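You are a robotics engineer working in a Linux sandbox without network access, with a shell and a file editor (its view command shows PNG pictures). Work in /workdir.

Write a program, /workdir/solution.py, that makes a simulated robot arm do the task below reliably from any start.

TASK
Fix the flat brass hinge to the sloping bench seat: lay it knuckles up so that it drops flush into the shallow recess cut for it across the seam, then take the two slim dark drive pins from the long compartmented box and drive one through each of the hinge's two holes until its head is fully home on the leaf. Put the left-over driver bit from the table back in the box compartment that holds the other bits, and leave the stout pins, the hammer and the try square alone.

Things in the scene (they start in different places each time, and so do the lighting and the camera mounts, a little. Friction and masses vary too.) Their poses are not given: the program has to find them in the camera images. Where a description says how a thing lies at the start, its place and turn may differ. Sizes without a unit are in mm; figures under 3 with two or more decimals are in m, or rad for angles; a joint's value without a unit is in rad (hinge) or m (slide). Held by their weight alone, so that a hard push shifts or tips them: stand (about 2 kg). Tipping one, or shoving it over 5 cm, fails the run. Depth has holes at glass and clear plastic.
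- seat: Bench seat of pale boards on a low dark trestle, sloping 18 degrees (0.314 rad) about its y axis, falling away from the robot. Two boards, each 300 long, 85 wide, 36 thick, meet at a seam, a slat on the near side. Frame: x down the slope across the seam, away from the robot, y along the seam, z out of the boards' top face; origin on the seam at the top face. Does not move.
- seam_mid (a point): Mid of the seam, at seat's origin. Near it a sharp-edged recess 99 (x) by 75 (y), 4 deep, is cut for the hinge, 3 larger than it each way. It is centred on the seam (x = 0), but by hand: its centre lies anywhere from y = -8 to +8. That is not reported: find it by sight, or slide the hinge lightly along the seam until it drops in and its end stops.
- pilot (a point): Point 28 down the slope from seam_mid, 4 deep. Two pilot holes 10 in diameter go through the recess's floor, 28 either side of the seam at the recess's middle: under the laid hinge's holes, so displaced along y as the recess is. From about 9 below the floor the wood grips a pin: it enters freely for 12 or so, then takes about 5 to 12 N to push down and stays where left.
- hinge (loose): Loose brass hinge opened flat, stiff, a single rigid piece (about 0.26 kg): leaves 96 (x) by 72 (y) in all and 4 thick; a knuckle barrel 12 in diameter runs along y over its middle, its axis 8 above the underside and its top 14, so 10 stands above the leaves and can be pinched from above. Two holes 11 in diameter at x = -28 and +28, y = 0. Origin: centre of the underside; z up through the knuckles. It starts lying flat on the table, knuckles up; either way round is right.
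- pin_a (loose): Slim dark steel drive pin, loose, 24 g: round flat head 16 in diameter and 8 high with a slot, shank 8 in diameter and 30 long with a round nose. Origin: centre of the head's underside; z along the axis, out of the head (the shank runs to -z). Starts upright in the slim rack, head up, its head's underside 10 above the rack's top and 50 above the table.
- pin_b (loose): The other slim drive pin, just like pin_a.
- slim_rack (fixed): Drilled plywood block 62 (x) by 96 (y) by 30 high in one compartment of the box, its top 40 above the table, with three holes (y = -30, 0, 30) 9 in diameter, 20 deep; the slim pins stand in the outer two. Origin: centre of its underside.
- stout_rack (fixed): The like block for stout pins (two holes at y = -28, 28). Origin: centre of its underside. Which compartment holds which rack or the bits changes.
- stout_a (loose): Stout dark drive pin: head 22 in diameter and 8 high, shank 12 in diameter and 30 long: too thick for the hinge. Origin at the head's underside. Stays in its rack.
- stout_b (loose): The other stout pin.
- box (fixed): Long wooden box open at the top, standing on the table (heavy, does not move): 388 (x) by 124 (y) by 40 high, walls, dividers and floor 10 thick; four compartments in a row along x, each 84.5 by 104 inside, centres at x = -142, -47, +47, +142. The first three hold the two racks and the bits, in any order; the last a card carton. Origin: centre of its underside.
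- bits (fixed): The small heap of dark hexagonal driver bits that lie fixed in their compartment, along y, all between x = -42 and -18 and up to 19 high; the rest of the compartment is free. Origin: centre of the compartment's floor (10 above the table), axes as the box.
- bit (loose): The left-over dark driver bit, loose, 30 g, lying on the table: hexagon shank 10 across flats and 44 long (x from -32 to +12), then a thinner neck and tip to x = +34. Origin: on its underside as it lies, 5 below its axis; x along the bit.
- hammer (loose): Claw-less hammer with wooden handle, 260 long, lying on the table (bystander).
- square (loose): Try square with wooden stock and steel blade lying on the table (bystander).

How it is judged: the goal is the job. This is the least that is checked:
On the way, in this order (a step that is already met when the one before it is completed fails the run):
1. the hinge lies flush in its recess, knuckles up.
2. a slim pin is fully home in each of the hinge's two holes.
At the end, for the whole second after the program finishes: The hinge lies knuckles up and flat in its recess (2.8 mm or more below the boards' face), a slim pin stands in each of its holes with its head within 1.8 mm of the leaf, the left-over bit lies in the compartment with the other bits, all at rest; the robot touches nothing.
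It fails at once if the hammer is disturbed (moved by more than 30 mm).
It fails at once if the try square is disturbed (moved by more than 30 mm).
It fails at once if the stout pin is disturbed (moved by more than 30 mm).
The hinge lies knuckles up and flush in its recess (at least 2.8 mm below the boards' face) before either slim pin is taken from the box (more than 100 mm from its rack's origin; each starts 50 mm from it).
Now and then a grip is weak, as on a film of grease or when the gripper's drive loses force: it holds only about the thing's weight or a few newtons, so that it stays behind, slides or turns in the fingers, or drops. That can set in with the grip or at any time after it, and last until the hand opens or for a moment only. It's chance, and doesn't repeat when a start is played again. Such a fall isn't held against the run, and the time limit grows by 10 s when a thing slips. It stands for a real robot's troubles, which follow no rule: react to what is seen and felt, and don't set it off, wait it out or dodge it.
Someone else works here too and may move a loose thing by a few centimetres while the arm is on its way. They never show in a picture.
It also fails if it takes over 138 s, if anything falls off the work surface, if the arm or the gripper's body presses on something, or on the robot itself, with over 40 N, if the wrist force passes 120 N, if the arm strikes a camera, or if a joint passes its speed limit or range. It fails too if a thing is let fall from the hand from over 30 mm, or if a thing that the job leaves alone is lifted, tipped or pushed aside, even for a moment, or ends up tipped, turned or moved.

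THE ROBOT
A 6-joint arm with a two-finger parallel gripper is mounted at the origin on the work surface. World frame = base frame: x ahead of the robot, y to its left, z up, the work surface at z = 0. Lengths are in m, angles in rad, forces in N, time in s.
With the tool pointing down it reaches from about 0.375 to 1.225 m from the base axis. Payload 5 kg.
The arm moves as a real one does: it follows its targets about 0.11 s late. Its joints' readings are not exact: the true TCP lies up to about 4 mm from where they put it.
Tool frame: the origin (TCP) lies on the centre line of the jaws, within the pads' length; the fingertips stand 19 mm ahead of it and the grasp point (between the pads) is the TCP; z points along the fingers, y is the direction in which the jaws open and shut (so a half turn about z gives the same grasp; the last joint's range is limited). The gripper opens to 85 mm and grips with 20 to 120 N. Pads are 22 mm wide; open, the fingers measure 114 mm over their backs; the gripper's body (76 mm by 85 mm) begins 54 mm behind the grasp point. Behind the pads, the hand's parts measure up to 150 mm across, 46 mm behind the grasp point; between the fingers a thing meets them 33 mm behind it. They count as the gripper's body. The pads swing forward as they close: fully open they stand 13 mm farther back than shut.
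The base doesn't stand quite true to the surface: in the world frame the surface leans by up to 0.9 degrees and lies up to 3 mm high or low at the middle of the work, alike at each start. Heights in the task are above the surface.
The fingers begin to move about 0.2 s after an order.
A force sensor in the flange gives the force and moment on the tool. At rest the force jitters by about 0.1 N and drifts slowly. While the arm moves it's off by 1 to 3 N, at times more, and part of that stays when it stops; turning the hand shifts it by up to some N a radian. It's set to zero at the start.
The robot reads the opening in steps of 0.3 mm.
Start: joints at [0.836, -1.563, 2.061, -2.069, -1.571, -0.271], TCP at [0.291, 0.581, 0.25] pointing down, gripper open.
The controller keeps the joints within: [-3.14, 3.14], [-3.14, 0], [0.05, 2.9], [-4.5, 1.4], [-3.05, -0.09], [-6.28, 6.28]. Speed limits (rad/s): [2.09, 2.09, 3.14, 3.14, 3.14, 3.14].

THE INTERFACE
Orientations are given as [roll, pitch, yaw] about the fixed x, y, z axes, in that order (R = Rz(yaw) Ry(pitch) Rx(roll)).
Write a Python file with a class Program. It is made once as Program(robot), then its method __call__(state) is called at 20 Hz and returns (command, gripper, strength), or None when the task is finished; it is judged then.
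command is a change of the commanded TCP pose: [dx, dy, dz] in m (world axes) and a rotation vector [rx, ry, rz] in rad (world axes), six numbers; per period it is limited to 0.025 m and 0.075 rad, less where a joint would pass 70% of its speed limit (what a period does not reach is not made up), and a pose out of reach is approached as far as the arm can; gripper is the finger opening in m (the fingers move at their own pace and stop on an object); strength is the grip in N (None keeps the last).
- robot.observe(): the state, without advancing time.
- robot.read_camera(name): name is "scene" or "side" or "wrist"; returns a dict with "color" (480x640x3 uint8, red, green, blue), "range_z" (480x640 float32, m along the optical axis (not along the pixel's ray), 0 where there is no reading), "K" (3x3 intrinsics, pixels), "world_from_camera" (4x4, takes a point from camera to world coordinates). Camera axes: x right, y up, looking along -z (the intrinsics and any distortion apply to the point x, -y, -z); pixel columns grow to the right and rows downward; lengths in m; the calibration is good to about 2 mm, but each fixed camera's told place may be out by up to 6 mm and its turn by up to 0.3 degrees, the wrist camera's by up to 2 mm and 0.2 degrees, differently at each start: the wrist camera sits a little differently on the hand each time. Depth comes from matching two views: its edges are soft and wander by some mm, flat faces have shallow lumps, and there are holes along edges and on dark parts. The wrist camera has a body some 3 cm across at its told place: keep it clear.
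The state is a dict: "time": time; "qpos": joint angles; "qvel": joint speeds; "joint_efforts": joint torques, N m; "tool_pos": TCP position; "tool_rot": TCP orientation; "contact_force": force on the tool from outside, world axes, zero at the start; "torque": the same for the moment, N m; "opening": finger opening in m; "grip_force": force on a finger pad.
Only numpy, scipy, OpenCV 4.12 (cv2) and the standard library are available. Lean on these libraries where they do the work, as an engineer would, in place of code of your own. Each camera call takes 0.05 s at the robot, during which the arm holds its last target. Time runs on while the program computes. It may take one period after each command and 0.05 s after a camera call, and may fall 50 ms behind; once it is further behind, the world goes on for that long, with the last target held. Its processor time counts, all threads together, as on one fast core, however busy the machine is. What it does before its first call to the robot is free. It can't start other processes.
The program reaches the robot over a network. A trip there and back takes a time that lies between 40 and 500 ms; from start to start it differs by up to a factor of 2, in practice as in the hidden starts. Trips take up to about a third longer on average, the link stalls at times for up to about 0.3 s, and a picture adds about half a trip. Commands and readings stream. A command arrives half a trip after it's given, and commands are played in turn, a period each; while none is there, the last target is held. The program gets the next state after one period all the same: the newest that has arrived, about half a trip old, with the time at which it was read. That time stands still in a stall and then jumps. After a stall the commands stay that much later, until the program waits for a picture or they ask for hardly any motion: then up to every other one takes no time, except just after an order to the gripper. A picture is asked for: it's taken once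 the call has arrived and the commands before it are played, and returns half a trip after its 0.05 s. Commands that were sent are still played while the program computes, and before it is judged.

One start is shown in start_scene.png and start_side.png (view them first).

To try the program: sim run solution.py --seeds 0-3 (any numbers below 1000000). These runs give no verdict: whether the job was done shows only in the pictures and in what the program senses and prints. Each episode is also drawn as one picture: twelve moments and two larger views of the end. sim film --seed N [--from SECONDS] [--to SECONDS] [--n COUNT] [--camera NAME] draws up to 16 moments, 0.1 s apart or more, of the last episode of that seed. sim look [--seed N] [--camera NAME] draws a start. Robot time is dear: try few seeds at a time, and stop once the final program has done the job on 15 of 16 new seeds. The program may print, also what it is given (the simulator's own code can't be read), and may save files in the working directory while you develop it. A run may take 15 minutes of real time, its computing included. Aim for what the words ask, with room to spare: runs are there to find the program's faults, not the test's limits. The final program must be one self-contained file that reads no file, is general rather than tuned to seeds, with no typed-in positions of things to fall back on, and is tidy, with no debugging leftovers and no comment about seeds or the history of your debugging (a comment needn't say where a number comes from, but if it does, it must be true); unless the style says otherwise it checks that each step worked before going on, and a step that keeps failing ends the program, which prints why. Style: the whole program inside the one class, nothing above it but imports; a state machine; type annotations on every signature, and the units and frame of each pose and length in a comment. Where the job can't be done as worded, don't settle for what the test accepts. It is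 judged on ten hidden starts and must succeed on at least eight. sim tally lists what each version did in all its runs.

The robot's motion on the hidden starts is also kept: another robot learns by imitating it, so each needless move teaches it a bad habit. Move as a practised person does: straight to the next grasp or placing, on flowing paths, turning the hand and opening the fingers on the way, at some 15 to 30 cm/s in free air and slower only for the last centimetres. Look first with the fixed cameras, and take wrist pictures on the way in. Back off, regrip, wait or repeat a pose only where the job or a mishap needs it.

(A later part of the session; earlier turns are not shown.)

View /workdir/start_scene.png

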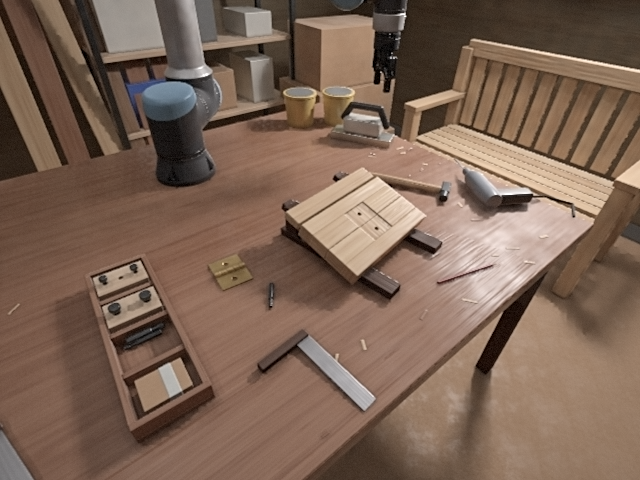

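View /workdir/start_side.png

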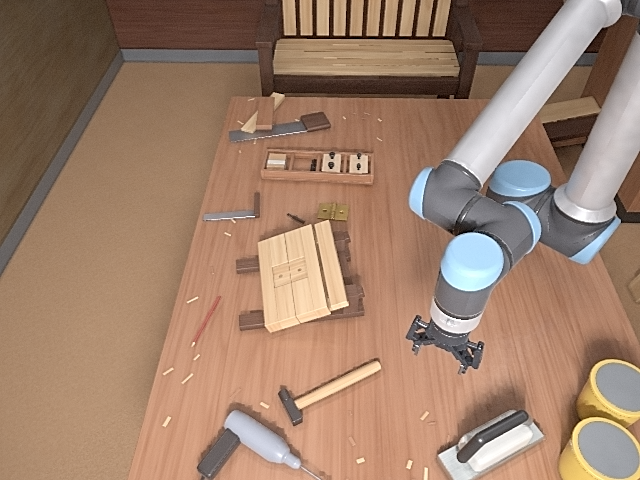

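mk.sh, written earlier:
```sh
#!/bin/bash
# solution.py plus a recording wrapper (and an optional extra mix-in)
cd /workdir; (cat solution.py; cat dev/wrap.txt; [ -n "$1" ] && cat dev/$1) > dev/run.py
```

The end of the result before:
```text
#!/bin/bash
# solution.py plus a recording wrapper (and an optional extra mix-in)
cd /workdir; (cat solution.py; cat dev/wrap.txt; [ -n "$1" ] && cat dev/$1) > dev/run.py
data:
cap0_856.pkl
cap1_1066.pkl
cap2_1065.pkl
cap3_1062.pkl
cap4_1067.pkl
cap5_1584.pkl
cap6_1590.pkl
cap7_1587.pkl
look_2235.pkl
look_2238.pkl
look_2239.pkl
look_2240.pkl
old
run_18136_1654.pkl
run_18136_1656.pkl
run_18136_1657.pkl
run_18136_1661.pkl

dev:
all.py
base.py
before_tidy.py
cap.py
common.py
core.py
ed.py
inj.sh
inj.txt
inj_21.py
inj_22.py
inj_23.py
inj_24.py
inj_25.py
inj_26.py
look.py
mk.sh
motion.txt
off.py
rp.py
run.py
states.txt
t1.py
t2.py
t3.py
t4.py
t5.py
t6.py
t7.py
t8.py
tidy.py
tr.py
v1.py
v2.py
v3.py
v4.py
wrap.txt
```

```bash
cd /workdir && cat dev/wrap.txt; bash dev/mk.sh; sim run dev/run.py --seeds 12 2>&1 | tail -30
```

```text

import pickle as _pk, os as _os, time as _t
_Base=Program
class Program(_Base):
    def __init__(s,robot):
        super().__init__(robot); s._log=[]; s._pics=[]; s._id=f'{int(_t.time())%100000}_{_os.getpid()}'
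    def _picture(s,cam):
        snap={k:(v.copy() if hasattr(v,'copy') else v) for k,v in s.__dict__.items() if isinstance(v,(np.ndarray,float,str,list,tuple,dict)) and k[0]!='_' and k!='states'}
        p=super()._picture(cam)
        s._pics.append((s.name,cam,{k:p[k] for k in('color','range_z','K','world_from_camera')},snap))
        if s.name.startswith(('find','rescue')): _pk.dump((s._pics,s._log),open(f'/workdir/data/run_{s._id}.pkl','wb'))
        return p
    def __call__(s,st):
        try: r=super().__call__(st)
        except Exception:
            import traceback; print(traceback.format_exc()); r=None
        s._log.append((s.name,st,s.goal,s.jaws,s.delay,s.rest_force))
        if r is None or (st['time']>134 and not hasattr(s,'_saved')):
            s._saved=1; _pk.dump((s._pics,s._log),open(f'/workdir/data/run_{s._id}.pkl','wb')); print('log',s._id)
        return r
seed 12: ran (54.2 s)
  peaks (forces smoothed over 0.04 s; joint_speed as a share of its limit): {'wrist_N': 17.59, 'joint_speed': 0.37}
  printed:
    Job done after 52.7 s.
    log 18519_7248
seed 12 drawn, picture: /workdir/pics/film_41_12.png
1 run
```

View /workdir/pics/film_41_12.png

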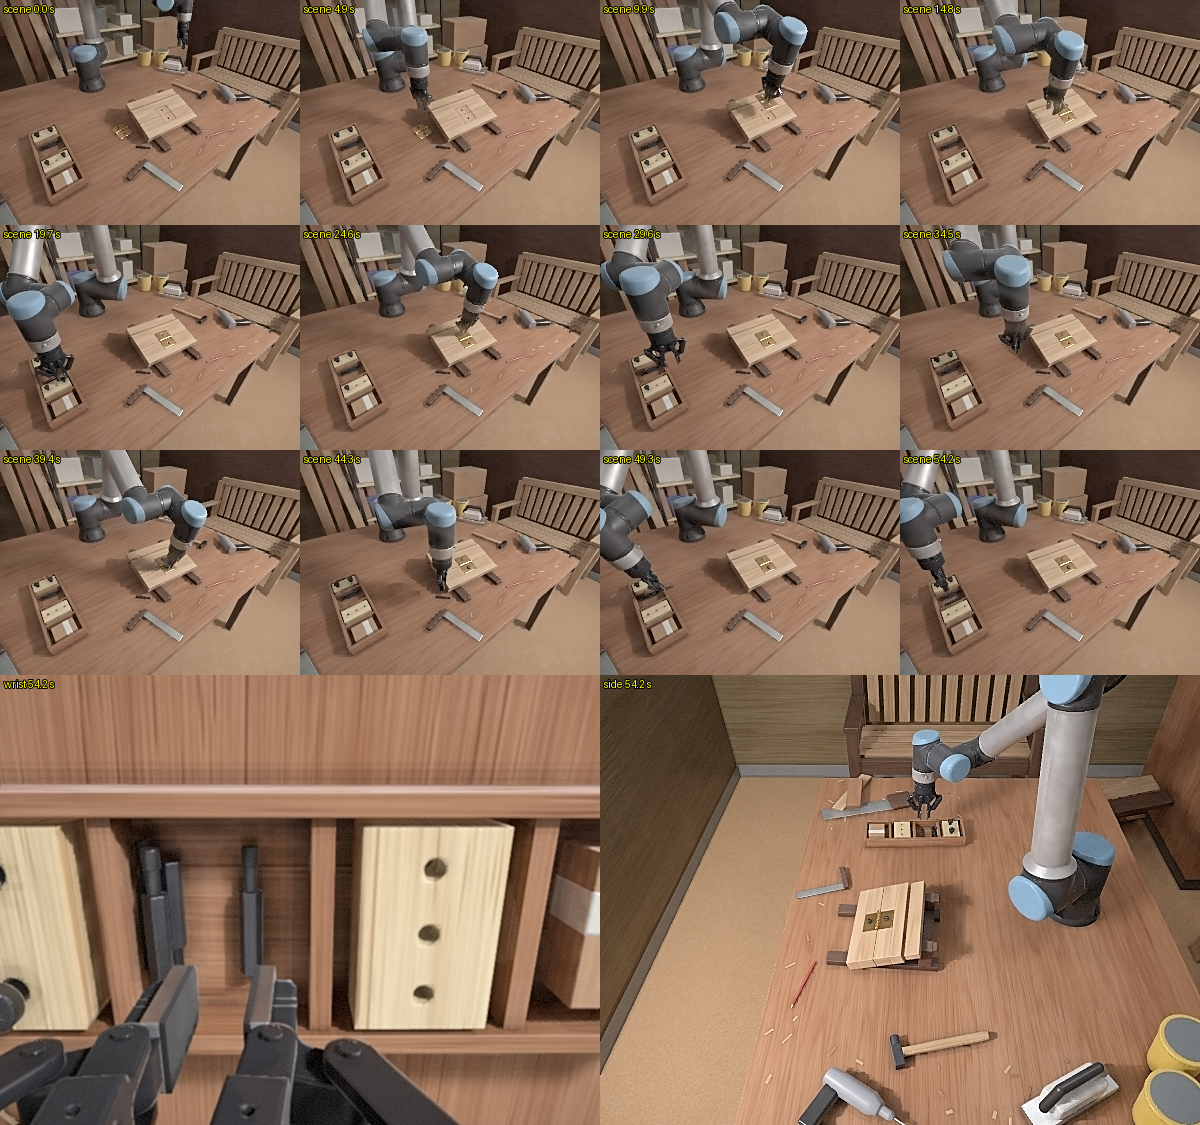

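```bash
cd /workdir && python - <<'EOF'
import numpy as np, solution
p=solution.Program(None)
p.hinge=p._shift(0.6,0.1,0)
p.goal=p._hand(p.hinge,0.024,np.pi/2); p.yaw=np.pi/2
g=np.mgrid[0.5:0.7:0.006,0.125:0.3:0.006].reshape(2,-1).T
p.in_the_way=np.c_[g,np.full(len(g),0.06)]
p.state=dict(contact_force=np.zeros(3),time=1.,opening=.012,tool_pos=p.goal[:3,3])
o=np.array([c[0] for c in p._draw_out_hinge()]); print(len(o),o.sum(0).round(4),np.abs(o).max(0).round(4))
EOF
sim run solution.py --seeds 100-103 2>&1 | tail -40
```

```text
14 [ 0.001 -0.03   0.003  0.     0.     0.   ] [0.0001 0.0037 0.0004 0.     0.     0.    ]
seed 100: ran (61.57 s)
  peaks (forces smoothed over 0.04 s; joint_speed as a share of its limit): {'wrist_N': 17.4, 'joint_speed': 0.43}
  printed:
    Job done after 59.8 s.
seed 101: ran (56.1 s)
  peaks (forces smoothed over 0.04 s; joint_speed as a share of its limit): {'wrist_N': 19.2, 'joint_speed': 0.4}
  printed:
    Job done after 54.4 s.
seed 102: ran (58.43 s)
  peaks (forces smoothed over 0.04 s; joint_speed as a share of its limit): {'wrist_N': 18.89, 'joint_speed': 0.37}; upsets: ['hinge was moved 26 mm at 4.4 s']
  printed:
    Job done after 56.7 s.
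seed 103: ran (69.24 s)
  peaks (forces smoothed over 0.04 s; joint_speed as a share of its limit): {'wrist_N': 26.72, 'joint_speed': 0.37}; upsets: ['hinge was moved 18 mm at 4.3 s']
  printed:
    31.7 s, check pins: a pin stands 2.5 mm proud.
    43.3 s, drive pin: the pin slipped from the fingers.
    Job done after 67.5 s.
seed 100 drawn, picture: /workdir/pics/film_45_100.png
seed 101 drawn, picture: /workdir/pics/film_45_101.png
seed 102 drawn, picture: /workdir/pics/film_45_102.png
seed 103 drawn, picture: /workdir/pics/film_45_103.png
4 run
```

View /workdir/pics/film_45_103.png

View /workdir/pics/film_45_100.png

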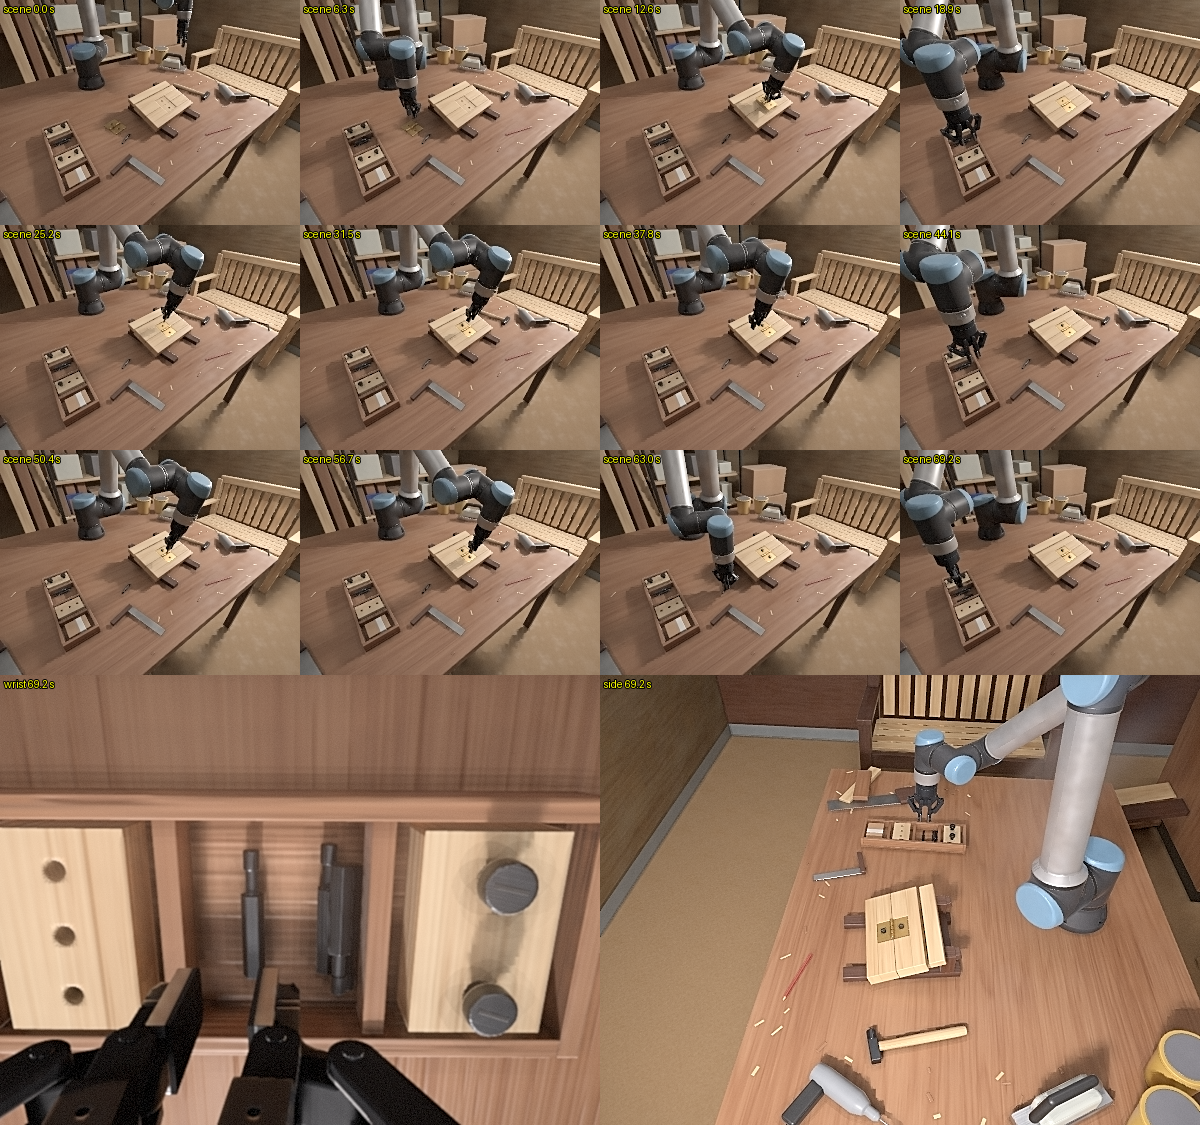

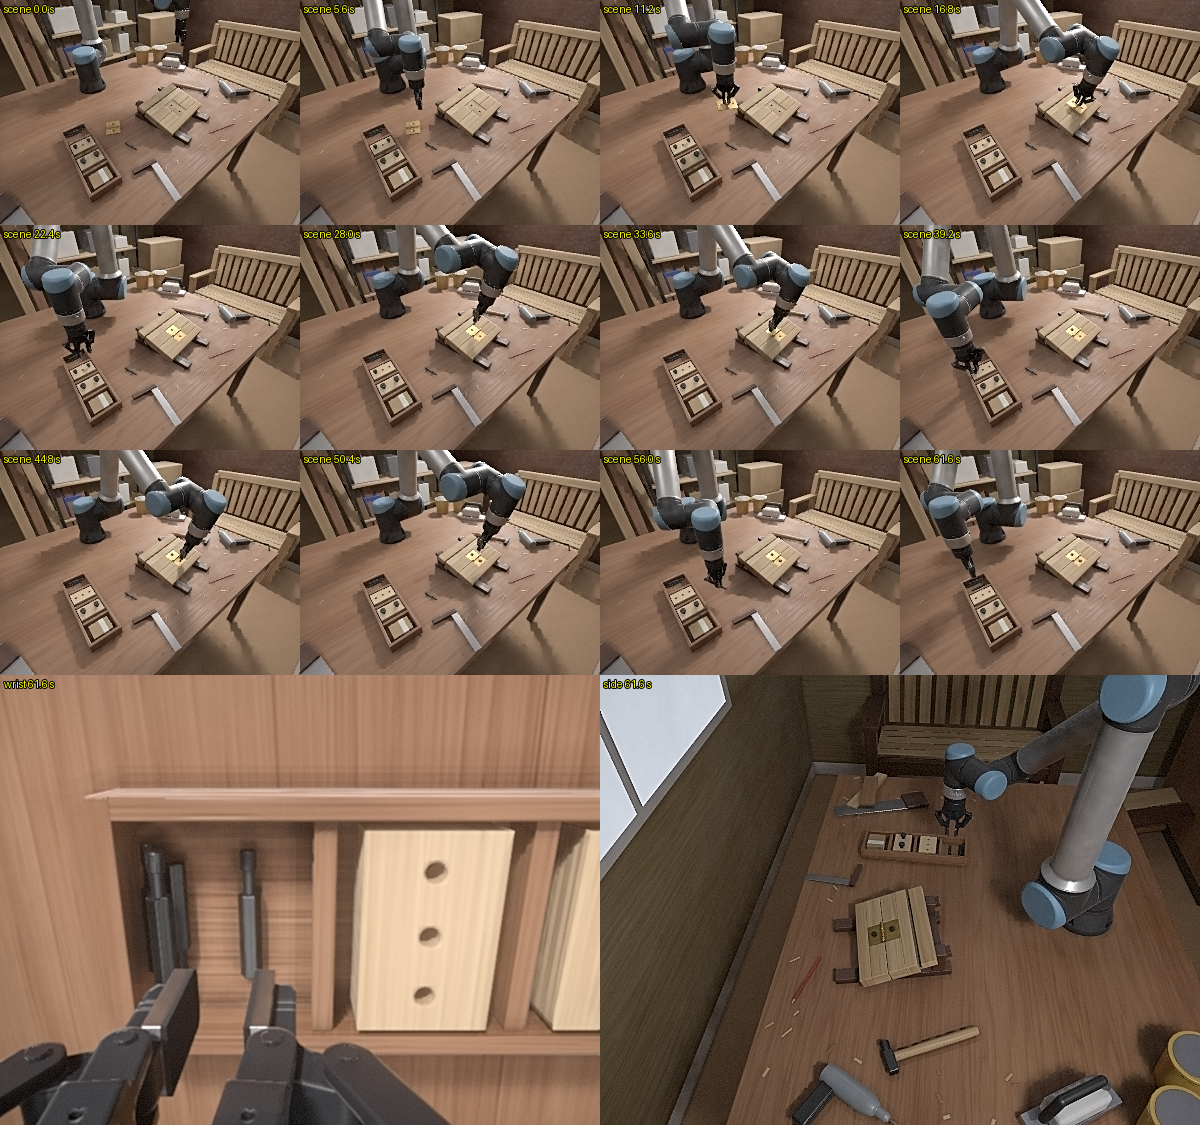

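```bash
cd /workdir && sim run solution.py --seeds 104-107 2>&1 | tail -40; sim run solution.py --seeds 108-111 2>&1 | tail -40
```

```text
seed 104: ran (64.23 s, 0.06 s of it while the program computed)
  peaks (forces smoothed over 0.04 s; joint_speed as a share of its limit): {'wrist_N': 25.37, 'joint_speed': 0.39}
  printed:
    20.0 s, drive pin: the pin slipped from the fingers.
    33.3 s, check pins: a pin stands 1.9 mm proud.
    Job done after 62.6 s.
seed 105: ran (55.29 s)
  peaks (forces smoothed over 0.04 s; joint_speed as a share of its limit): {'wrist_N': 19.79, 'joint_speed': 0.38}; upsets: ['hinge was moved 29 mm at 5.0 s']
  printed:
    Job done after 53.6 s.
seed 106: ran (62.04 s)
  peaks (forces smoothed over 0.04 s; joint_speed as a share of its limit): {'wrist_N': 16.83, 'joint_speed': 0.37}
  printed:
    35.2 s, drive pin: the pin slipped from the fingers.
    Job done after 60.2 s.
seed 107: ran (67.73 s, 0.06 s of it while the program computed)
  peaks (forces smoothed over 0.04 s; joint_speed as a share of its limit): {'wrist_N': 23.37, 'joint_speed': 0.36}
  printed:
    49.8 s, check pins: a pin stands 2.4 mm proud.
    Job done after 65.9 s.
seed 104 drawn, picture: /workdir/pics/film_49_104.png
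seed 105 drawn, picture: /workdir/pics/film_49_105.png
seed 106 drawn, picture: /workdir/pics/film_49_106.png
seed 107 drawn, picture: /workdir/pics/film_49_107.png
4 run
seed 108: ran (58.01 s)
  peaks (forces smoothed over 0.04 s; joint_speed as a share of its limit): {'wrist_N': 18.89, 'joint_speed': 0.37}; upsets: ['hinge was moved 27 mm at 4.9 s']
  printed:
    Job done after 56.3 s.
seed 109: ran (57.85 s)
  peaks (forces smoothed over 0.04 s; joint_speed as a share of its limit): {'wrist_N': 19.05, 'joint_speed': 0.39}
  printed:
    Job done after 56.1 s.
seed 110: ran (57.2 s)
  peaks (forces smoothed over 0.04 s; joint_speed as a share of its limit): {'wrist_N': 18.87, 'joint_speed': 0.37}
  printed:
    Job done after 55.4 s.
seed 111: ran (65.07 s)
  peaks (forces smoothed over 0.04 s; joint_speed as a share of its limit): {'wrist_N': 18.11, 'joint_speed': 0.39}
  printed:
    21.8 s, drive pin: the pin slipped from the fingers.
    26.4 s, drive pin: the pin slipped from the fingers.
    Job done after 63.3 s.
seed 108 drawn, picture: /workdir/pics/film_53_108.png
seed 109 drawn, picture: /workdir/pics/film_53_109.png
seed 110 drawn, picture: /workdir/pics/film_53_110.png
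seed 111 drawn, picture: /workdir/pics/film_53_111.png
4 run
```

```bash
cd /workdir && sim film --seed 111 --from 20.0 --to 23.0 --n 16 --camera wrist; sim film --seed 107 --from 44.5 --to 49.5 --n 16 --camera wrist
```

```text
picture: /workdir/pics/part_1_111.png
picture: /workdir/pics/part_2_107.png
```

View /workdir/pics/part_1_111.png

View /workdir/pics/part_2_107.png

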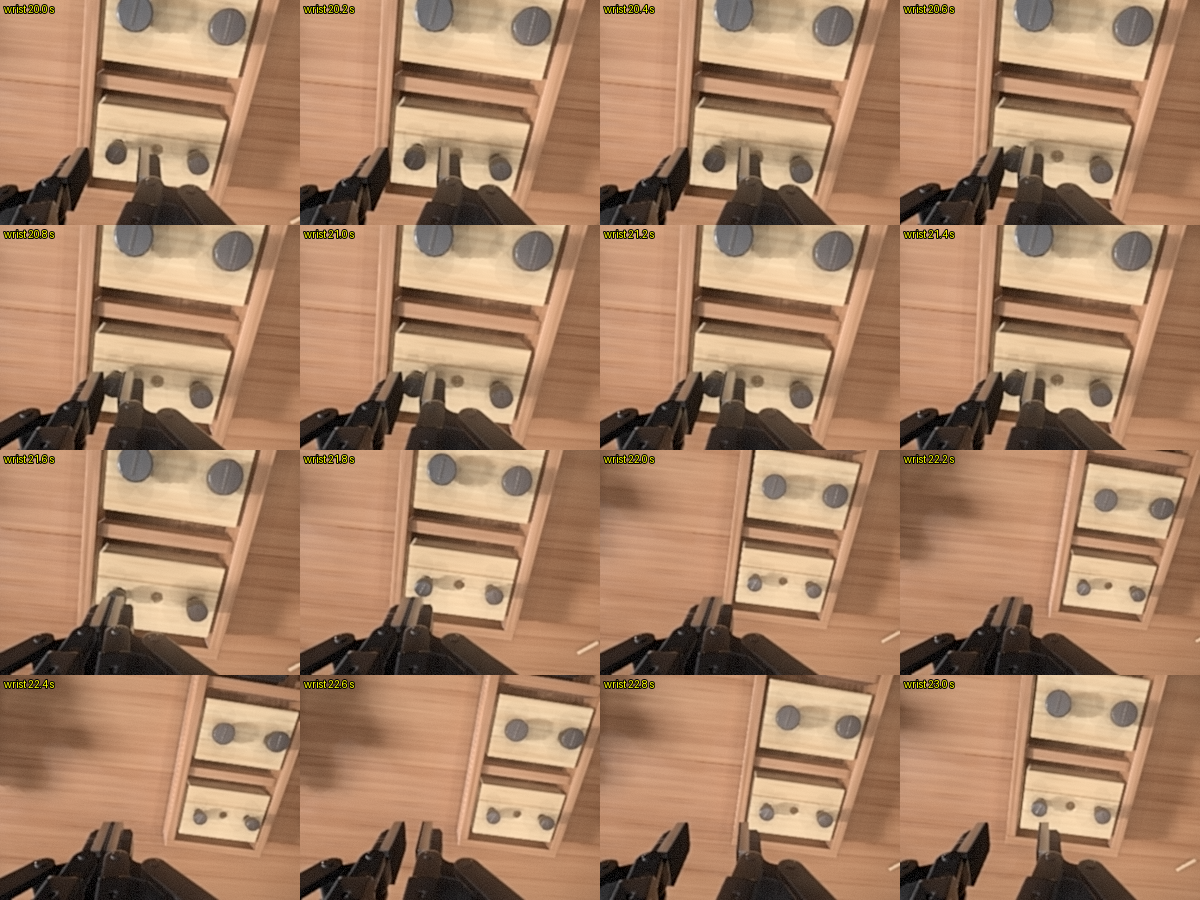

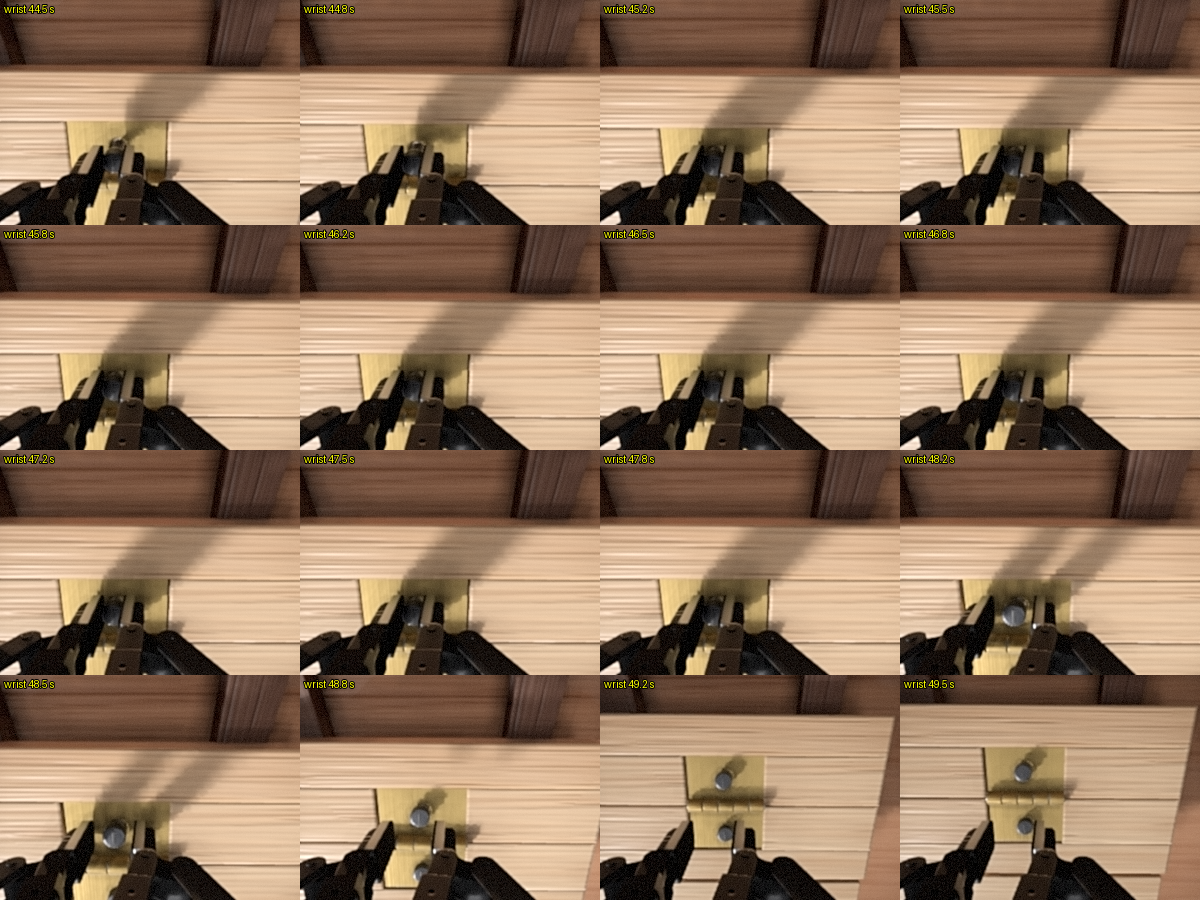

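```bash
cd /workdir && cat dev/tr.py; sim run dev/run.py --seeds 107,111 2>&1 | tail -30
```

```text
from common import *
import sys
np.set_printoptions(precision=1,suppress=True,linewidth=200)
pics,log=pickle.load(open(glob.glob(f'../data/run_*{sys.argv[1]}*')[0],'rb'))
a,b=float(sys.argv[2]),float(sys.argv[3]);n=int(sys.argv[4]) if len(sys.argv)>4 else 1
for name,s,g,j,d,f0 in log[::n]:
    if a<=s['time']<=b: print(name,'%.2f'%s['time'],g[:3,3]*1e3,s['tool_pos']*1e3,s['contact_force']-f0,'jaw %.0f %.1f gf %.1f d %.2f'%(j*1e3,s['opening']*1e3,s['grip_force'],d))
seed 107: ran (61.44 s, 0.05 s of it while the program computed)
  peaks (forces smoothed over 0.04 s; joint_speed as a share of its limit): {'wrist_N': 17.09, 'joint_speed': 0.36}
  printed:
    Job done after 59.5 s.
    log 19066_23875
seed 111: ran (56.27 s)
  peaks (forces smoothed over 0.04 s; joint_speed as a share of its limit): {'wrist_N': 18.79, 'joint_speed': 0.39}
  printed:
    Job done after 54.6 s.
    log 19066_23874
seed 107 drawn, picture: /workdir/pics/film_55_107.png
seed 111 drawn, picture: /workdir/pics/film_55_111.png
2 run
```

```bash
cd /workdir && sim run solution.py --seeds 112-115 2>&1 | tail -40; sim tally
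```

```text
seed 112: ran (54.74 s)
  peaks (forces smoothed over 0.04 s; joint_speed as a share of its limit): {'wrist_N': 18.74, 'joint_speed': 0.38}
  printed:
    Job done after 53.2 s.
seed 113: ran (54.83 s, 0.05 s of it while the program computed)
  peaks (forces smoothed over 0.04 s; joint_speed as a share of its limit): {'wrist_N': 18.35, 'joint_speed': 0.38}
  printed:
    Job done after 53.2 s.
seed 114: ran (55.28 s, 0.05 s of it while the program computed)
  peaks (forces smoothed over 0.04 s; joint_speed as a share of its limit): {'wrist_N': 20.25, 'joint_speed': 0.4}
  printed:
    Job done after 53.6 s.
seed 115: ran (55.8 s)
  peaks (forces smoothed over 0.04 s; joint_speed as a share of its limit): {'wrist_N': 18.63, 'joint_speed': 0.39}
  printed:
    Job done after 54.1 s.
seed 112 drawn, picture: /workdir/pics/film_59_112.png
seed 113 drawn, picture: /workdir/pics/film_59_113.png
seed 114 drawn, picture: /workdir/pics/film_59_114.png
seed 115 drawn, picture: /workdir/pics/film_59_115.png
4 run
versions 1-8: 30 runs
version 9, dev/inj_24.py: 1 runs, on seeds 24; peak wrist force 17 N, highest fall 82 mm, largest shift of a thing to be left alone 0 mm
version 10, dev/inj_22.py: 1 runs, on seeds 22; peak wrist force 6 N, highest fall 26 mm, largest shift of a thing to be left alone 0 mm
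version 11, dev/inj_23.py: 1 runs, on seeds 23; peak wrist force 6 N, highest fall 37 mm, largest shift of a thing to be left alone 0 mm
version 12, dev/inj_22.py: 1 runs, on seeds 22; peak wrist force 7 N, highest fall 33 mm, largest shift of a thing to be left alone 0 mm
version 13, dev/inj_21.py: 1 runs, on seeds 21; peak wrist force 55 N, highest fall 95 mm, largest shift of a thing to be left alone 0 mm
version 14, dev/inj_24.py: 1 runs, on seeds 24; peak wrist force 18 N, highest fall 72 mm, largest shift of a thing to be left alone 0 mm
version 15, dev/inj_26.py: 1 runs, on seeds 26; peak wrist force 18 N, highest fall 39 mm, largest shift of a thing to be left alone 0 mm
version 16, dev/inj_25.py: 1 runs, on seeds 25; peak wrist force 18 N, highest fall 38 mm, largest shift of a thing to be left alone 0 mm
version 17, dev/inj_21.py: 1 runs, on seeds 21; peak wrist force 17 N, highest fall 95 mm, largest shift of a thing to be left alone 0 mm
version 18, dev/inj_22.py: 1 runs, on seeds 22; peak wrist force 19 N, highest fall 40 mm, largest shift of a thing to be left alone 0 mm
version 19, dev/run.py: 3 runs, on seeds 12,107,111; peak wrist force 19 N, highest fall 0 mm, largest shift of a thing to be left alone 0 mm
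version 20, solution.py as it stands: 16 runs, on seeds 100-115; peak wrist force 27 N, highest fall 0 mm, largest shift of a thing to be left alone 0 mm
```

```bash
cd /workdir && python - <<'EOF'
import cv2,glob,numpy as np
t=[]
for s in range(100,116):
    f=[g for g in glob.glob(f'pics/film_*_{s}.png') if not g.startswith('pics/film_55')][0]
    im=cv2.imread(f)
    a=cv2.resize(im[795:1065,60:540],(320,180)); b=cv2.resize(im[800:1080,760:1040],(320,320),interpolation=cv2.INTER_CUBIC)
    c=np.vstack([b,a]); cv2.putText(c,str(s),(5,22),0,0.8,(0,255,255),2); t.append(c)
for k in (0,1): cv2.imwrite(f'pics/ends{k}.png',np.vstack([np.hstack(t[8*k:8*k+4]),np.hstack(t[8*k+4:8*k+8])]))
EOF
python - <<'EOF'
import ast
t=ast.parse(open('/workdir/solution.py').read())
print([type(n).__name__ for n in t.body])
print([f.name for f in ast.walk(t) if isinstance(f,ast.FunctionDef) and (f.returns is None or any(a.annotation is None and a.arg!='self' for a in f.args.args))])
EOF
grep -n -i "seed\|debug\|open(" solution.py
```

View /workdir/pics/ends0.png

View /workdir/pics/ends1.png

```text
['ImportFrom', 'ImportFrom', 'ImportFrom', 'Import', 'Import', 'ImportFrom', 'ImportFrom', 'ClassDef']
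[]
```

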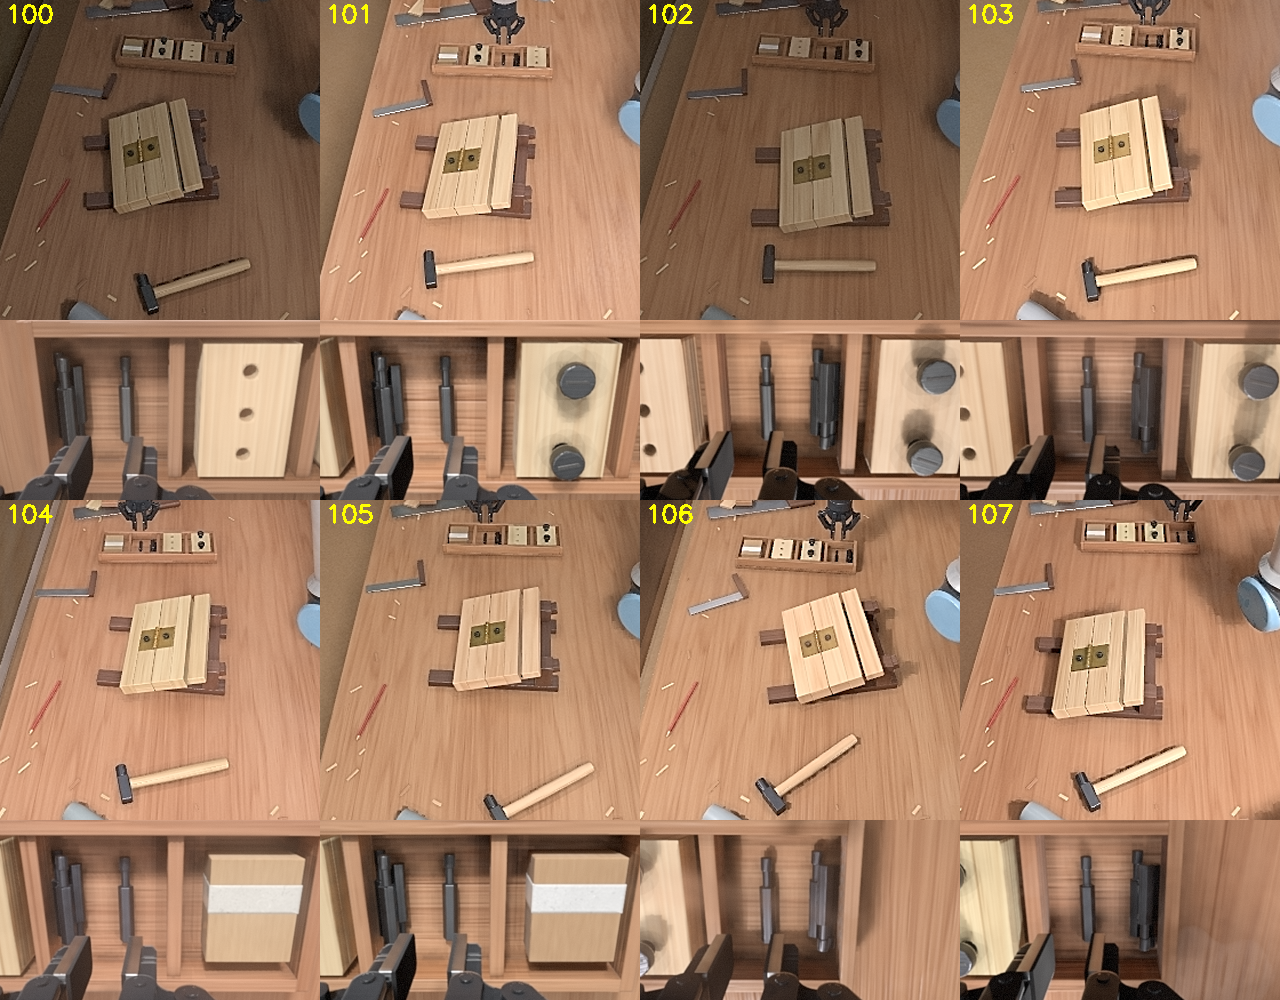

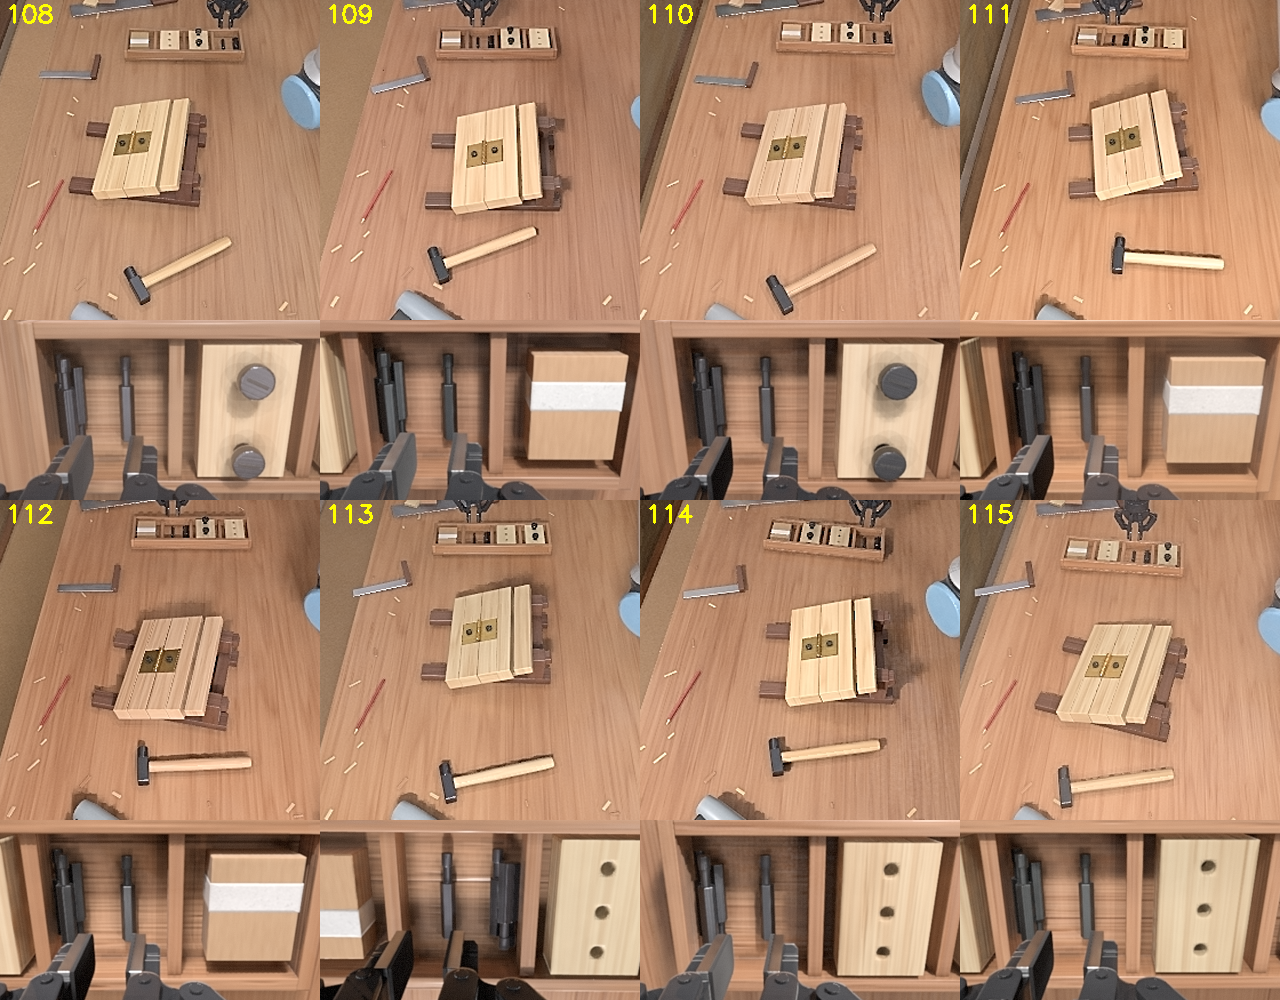

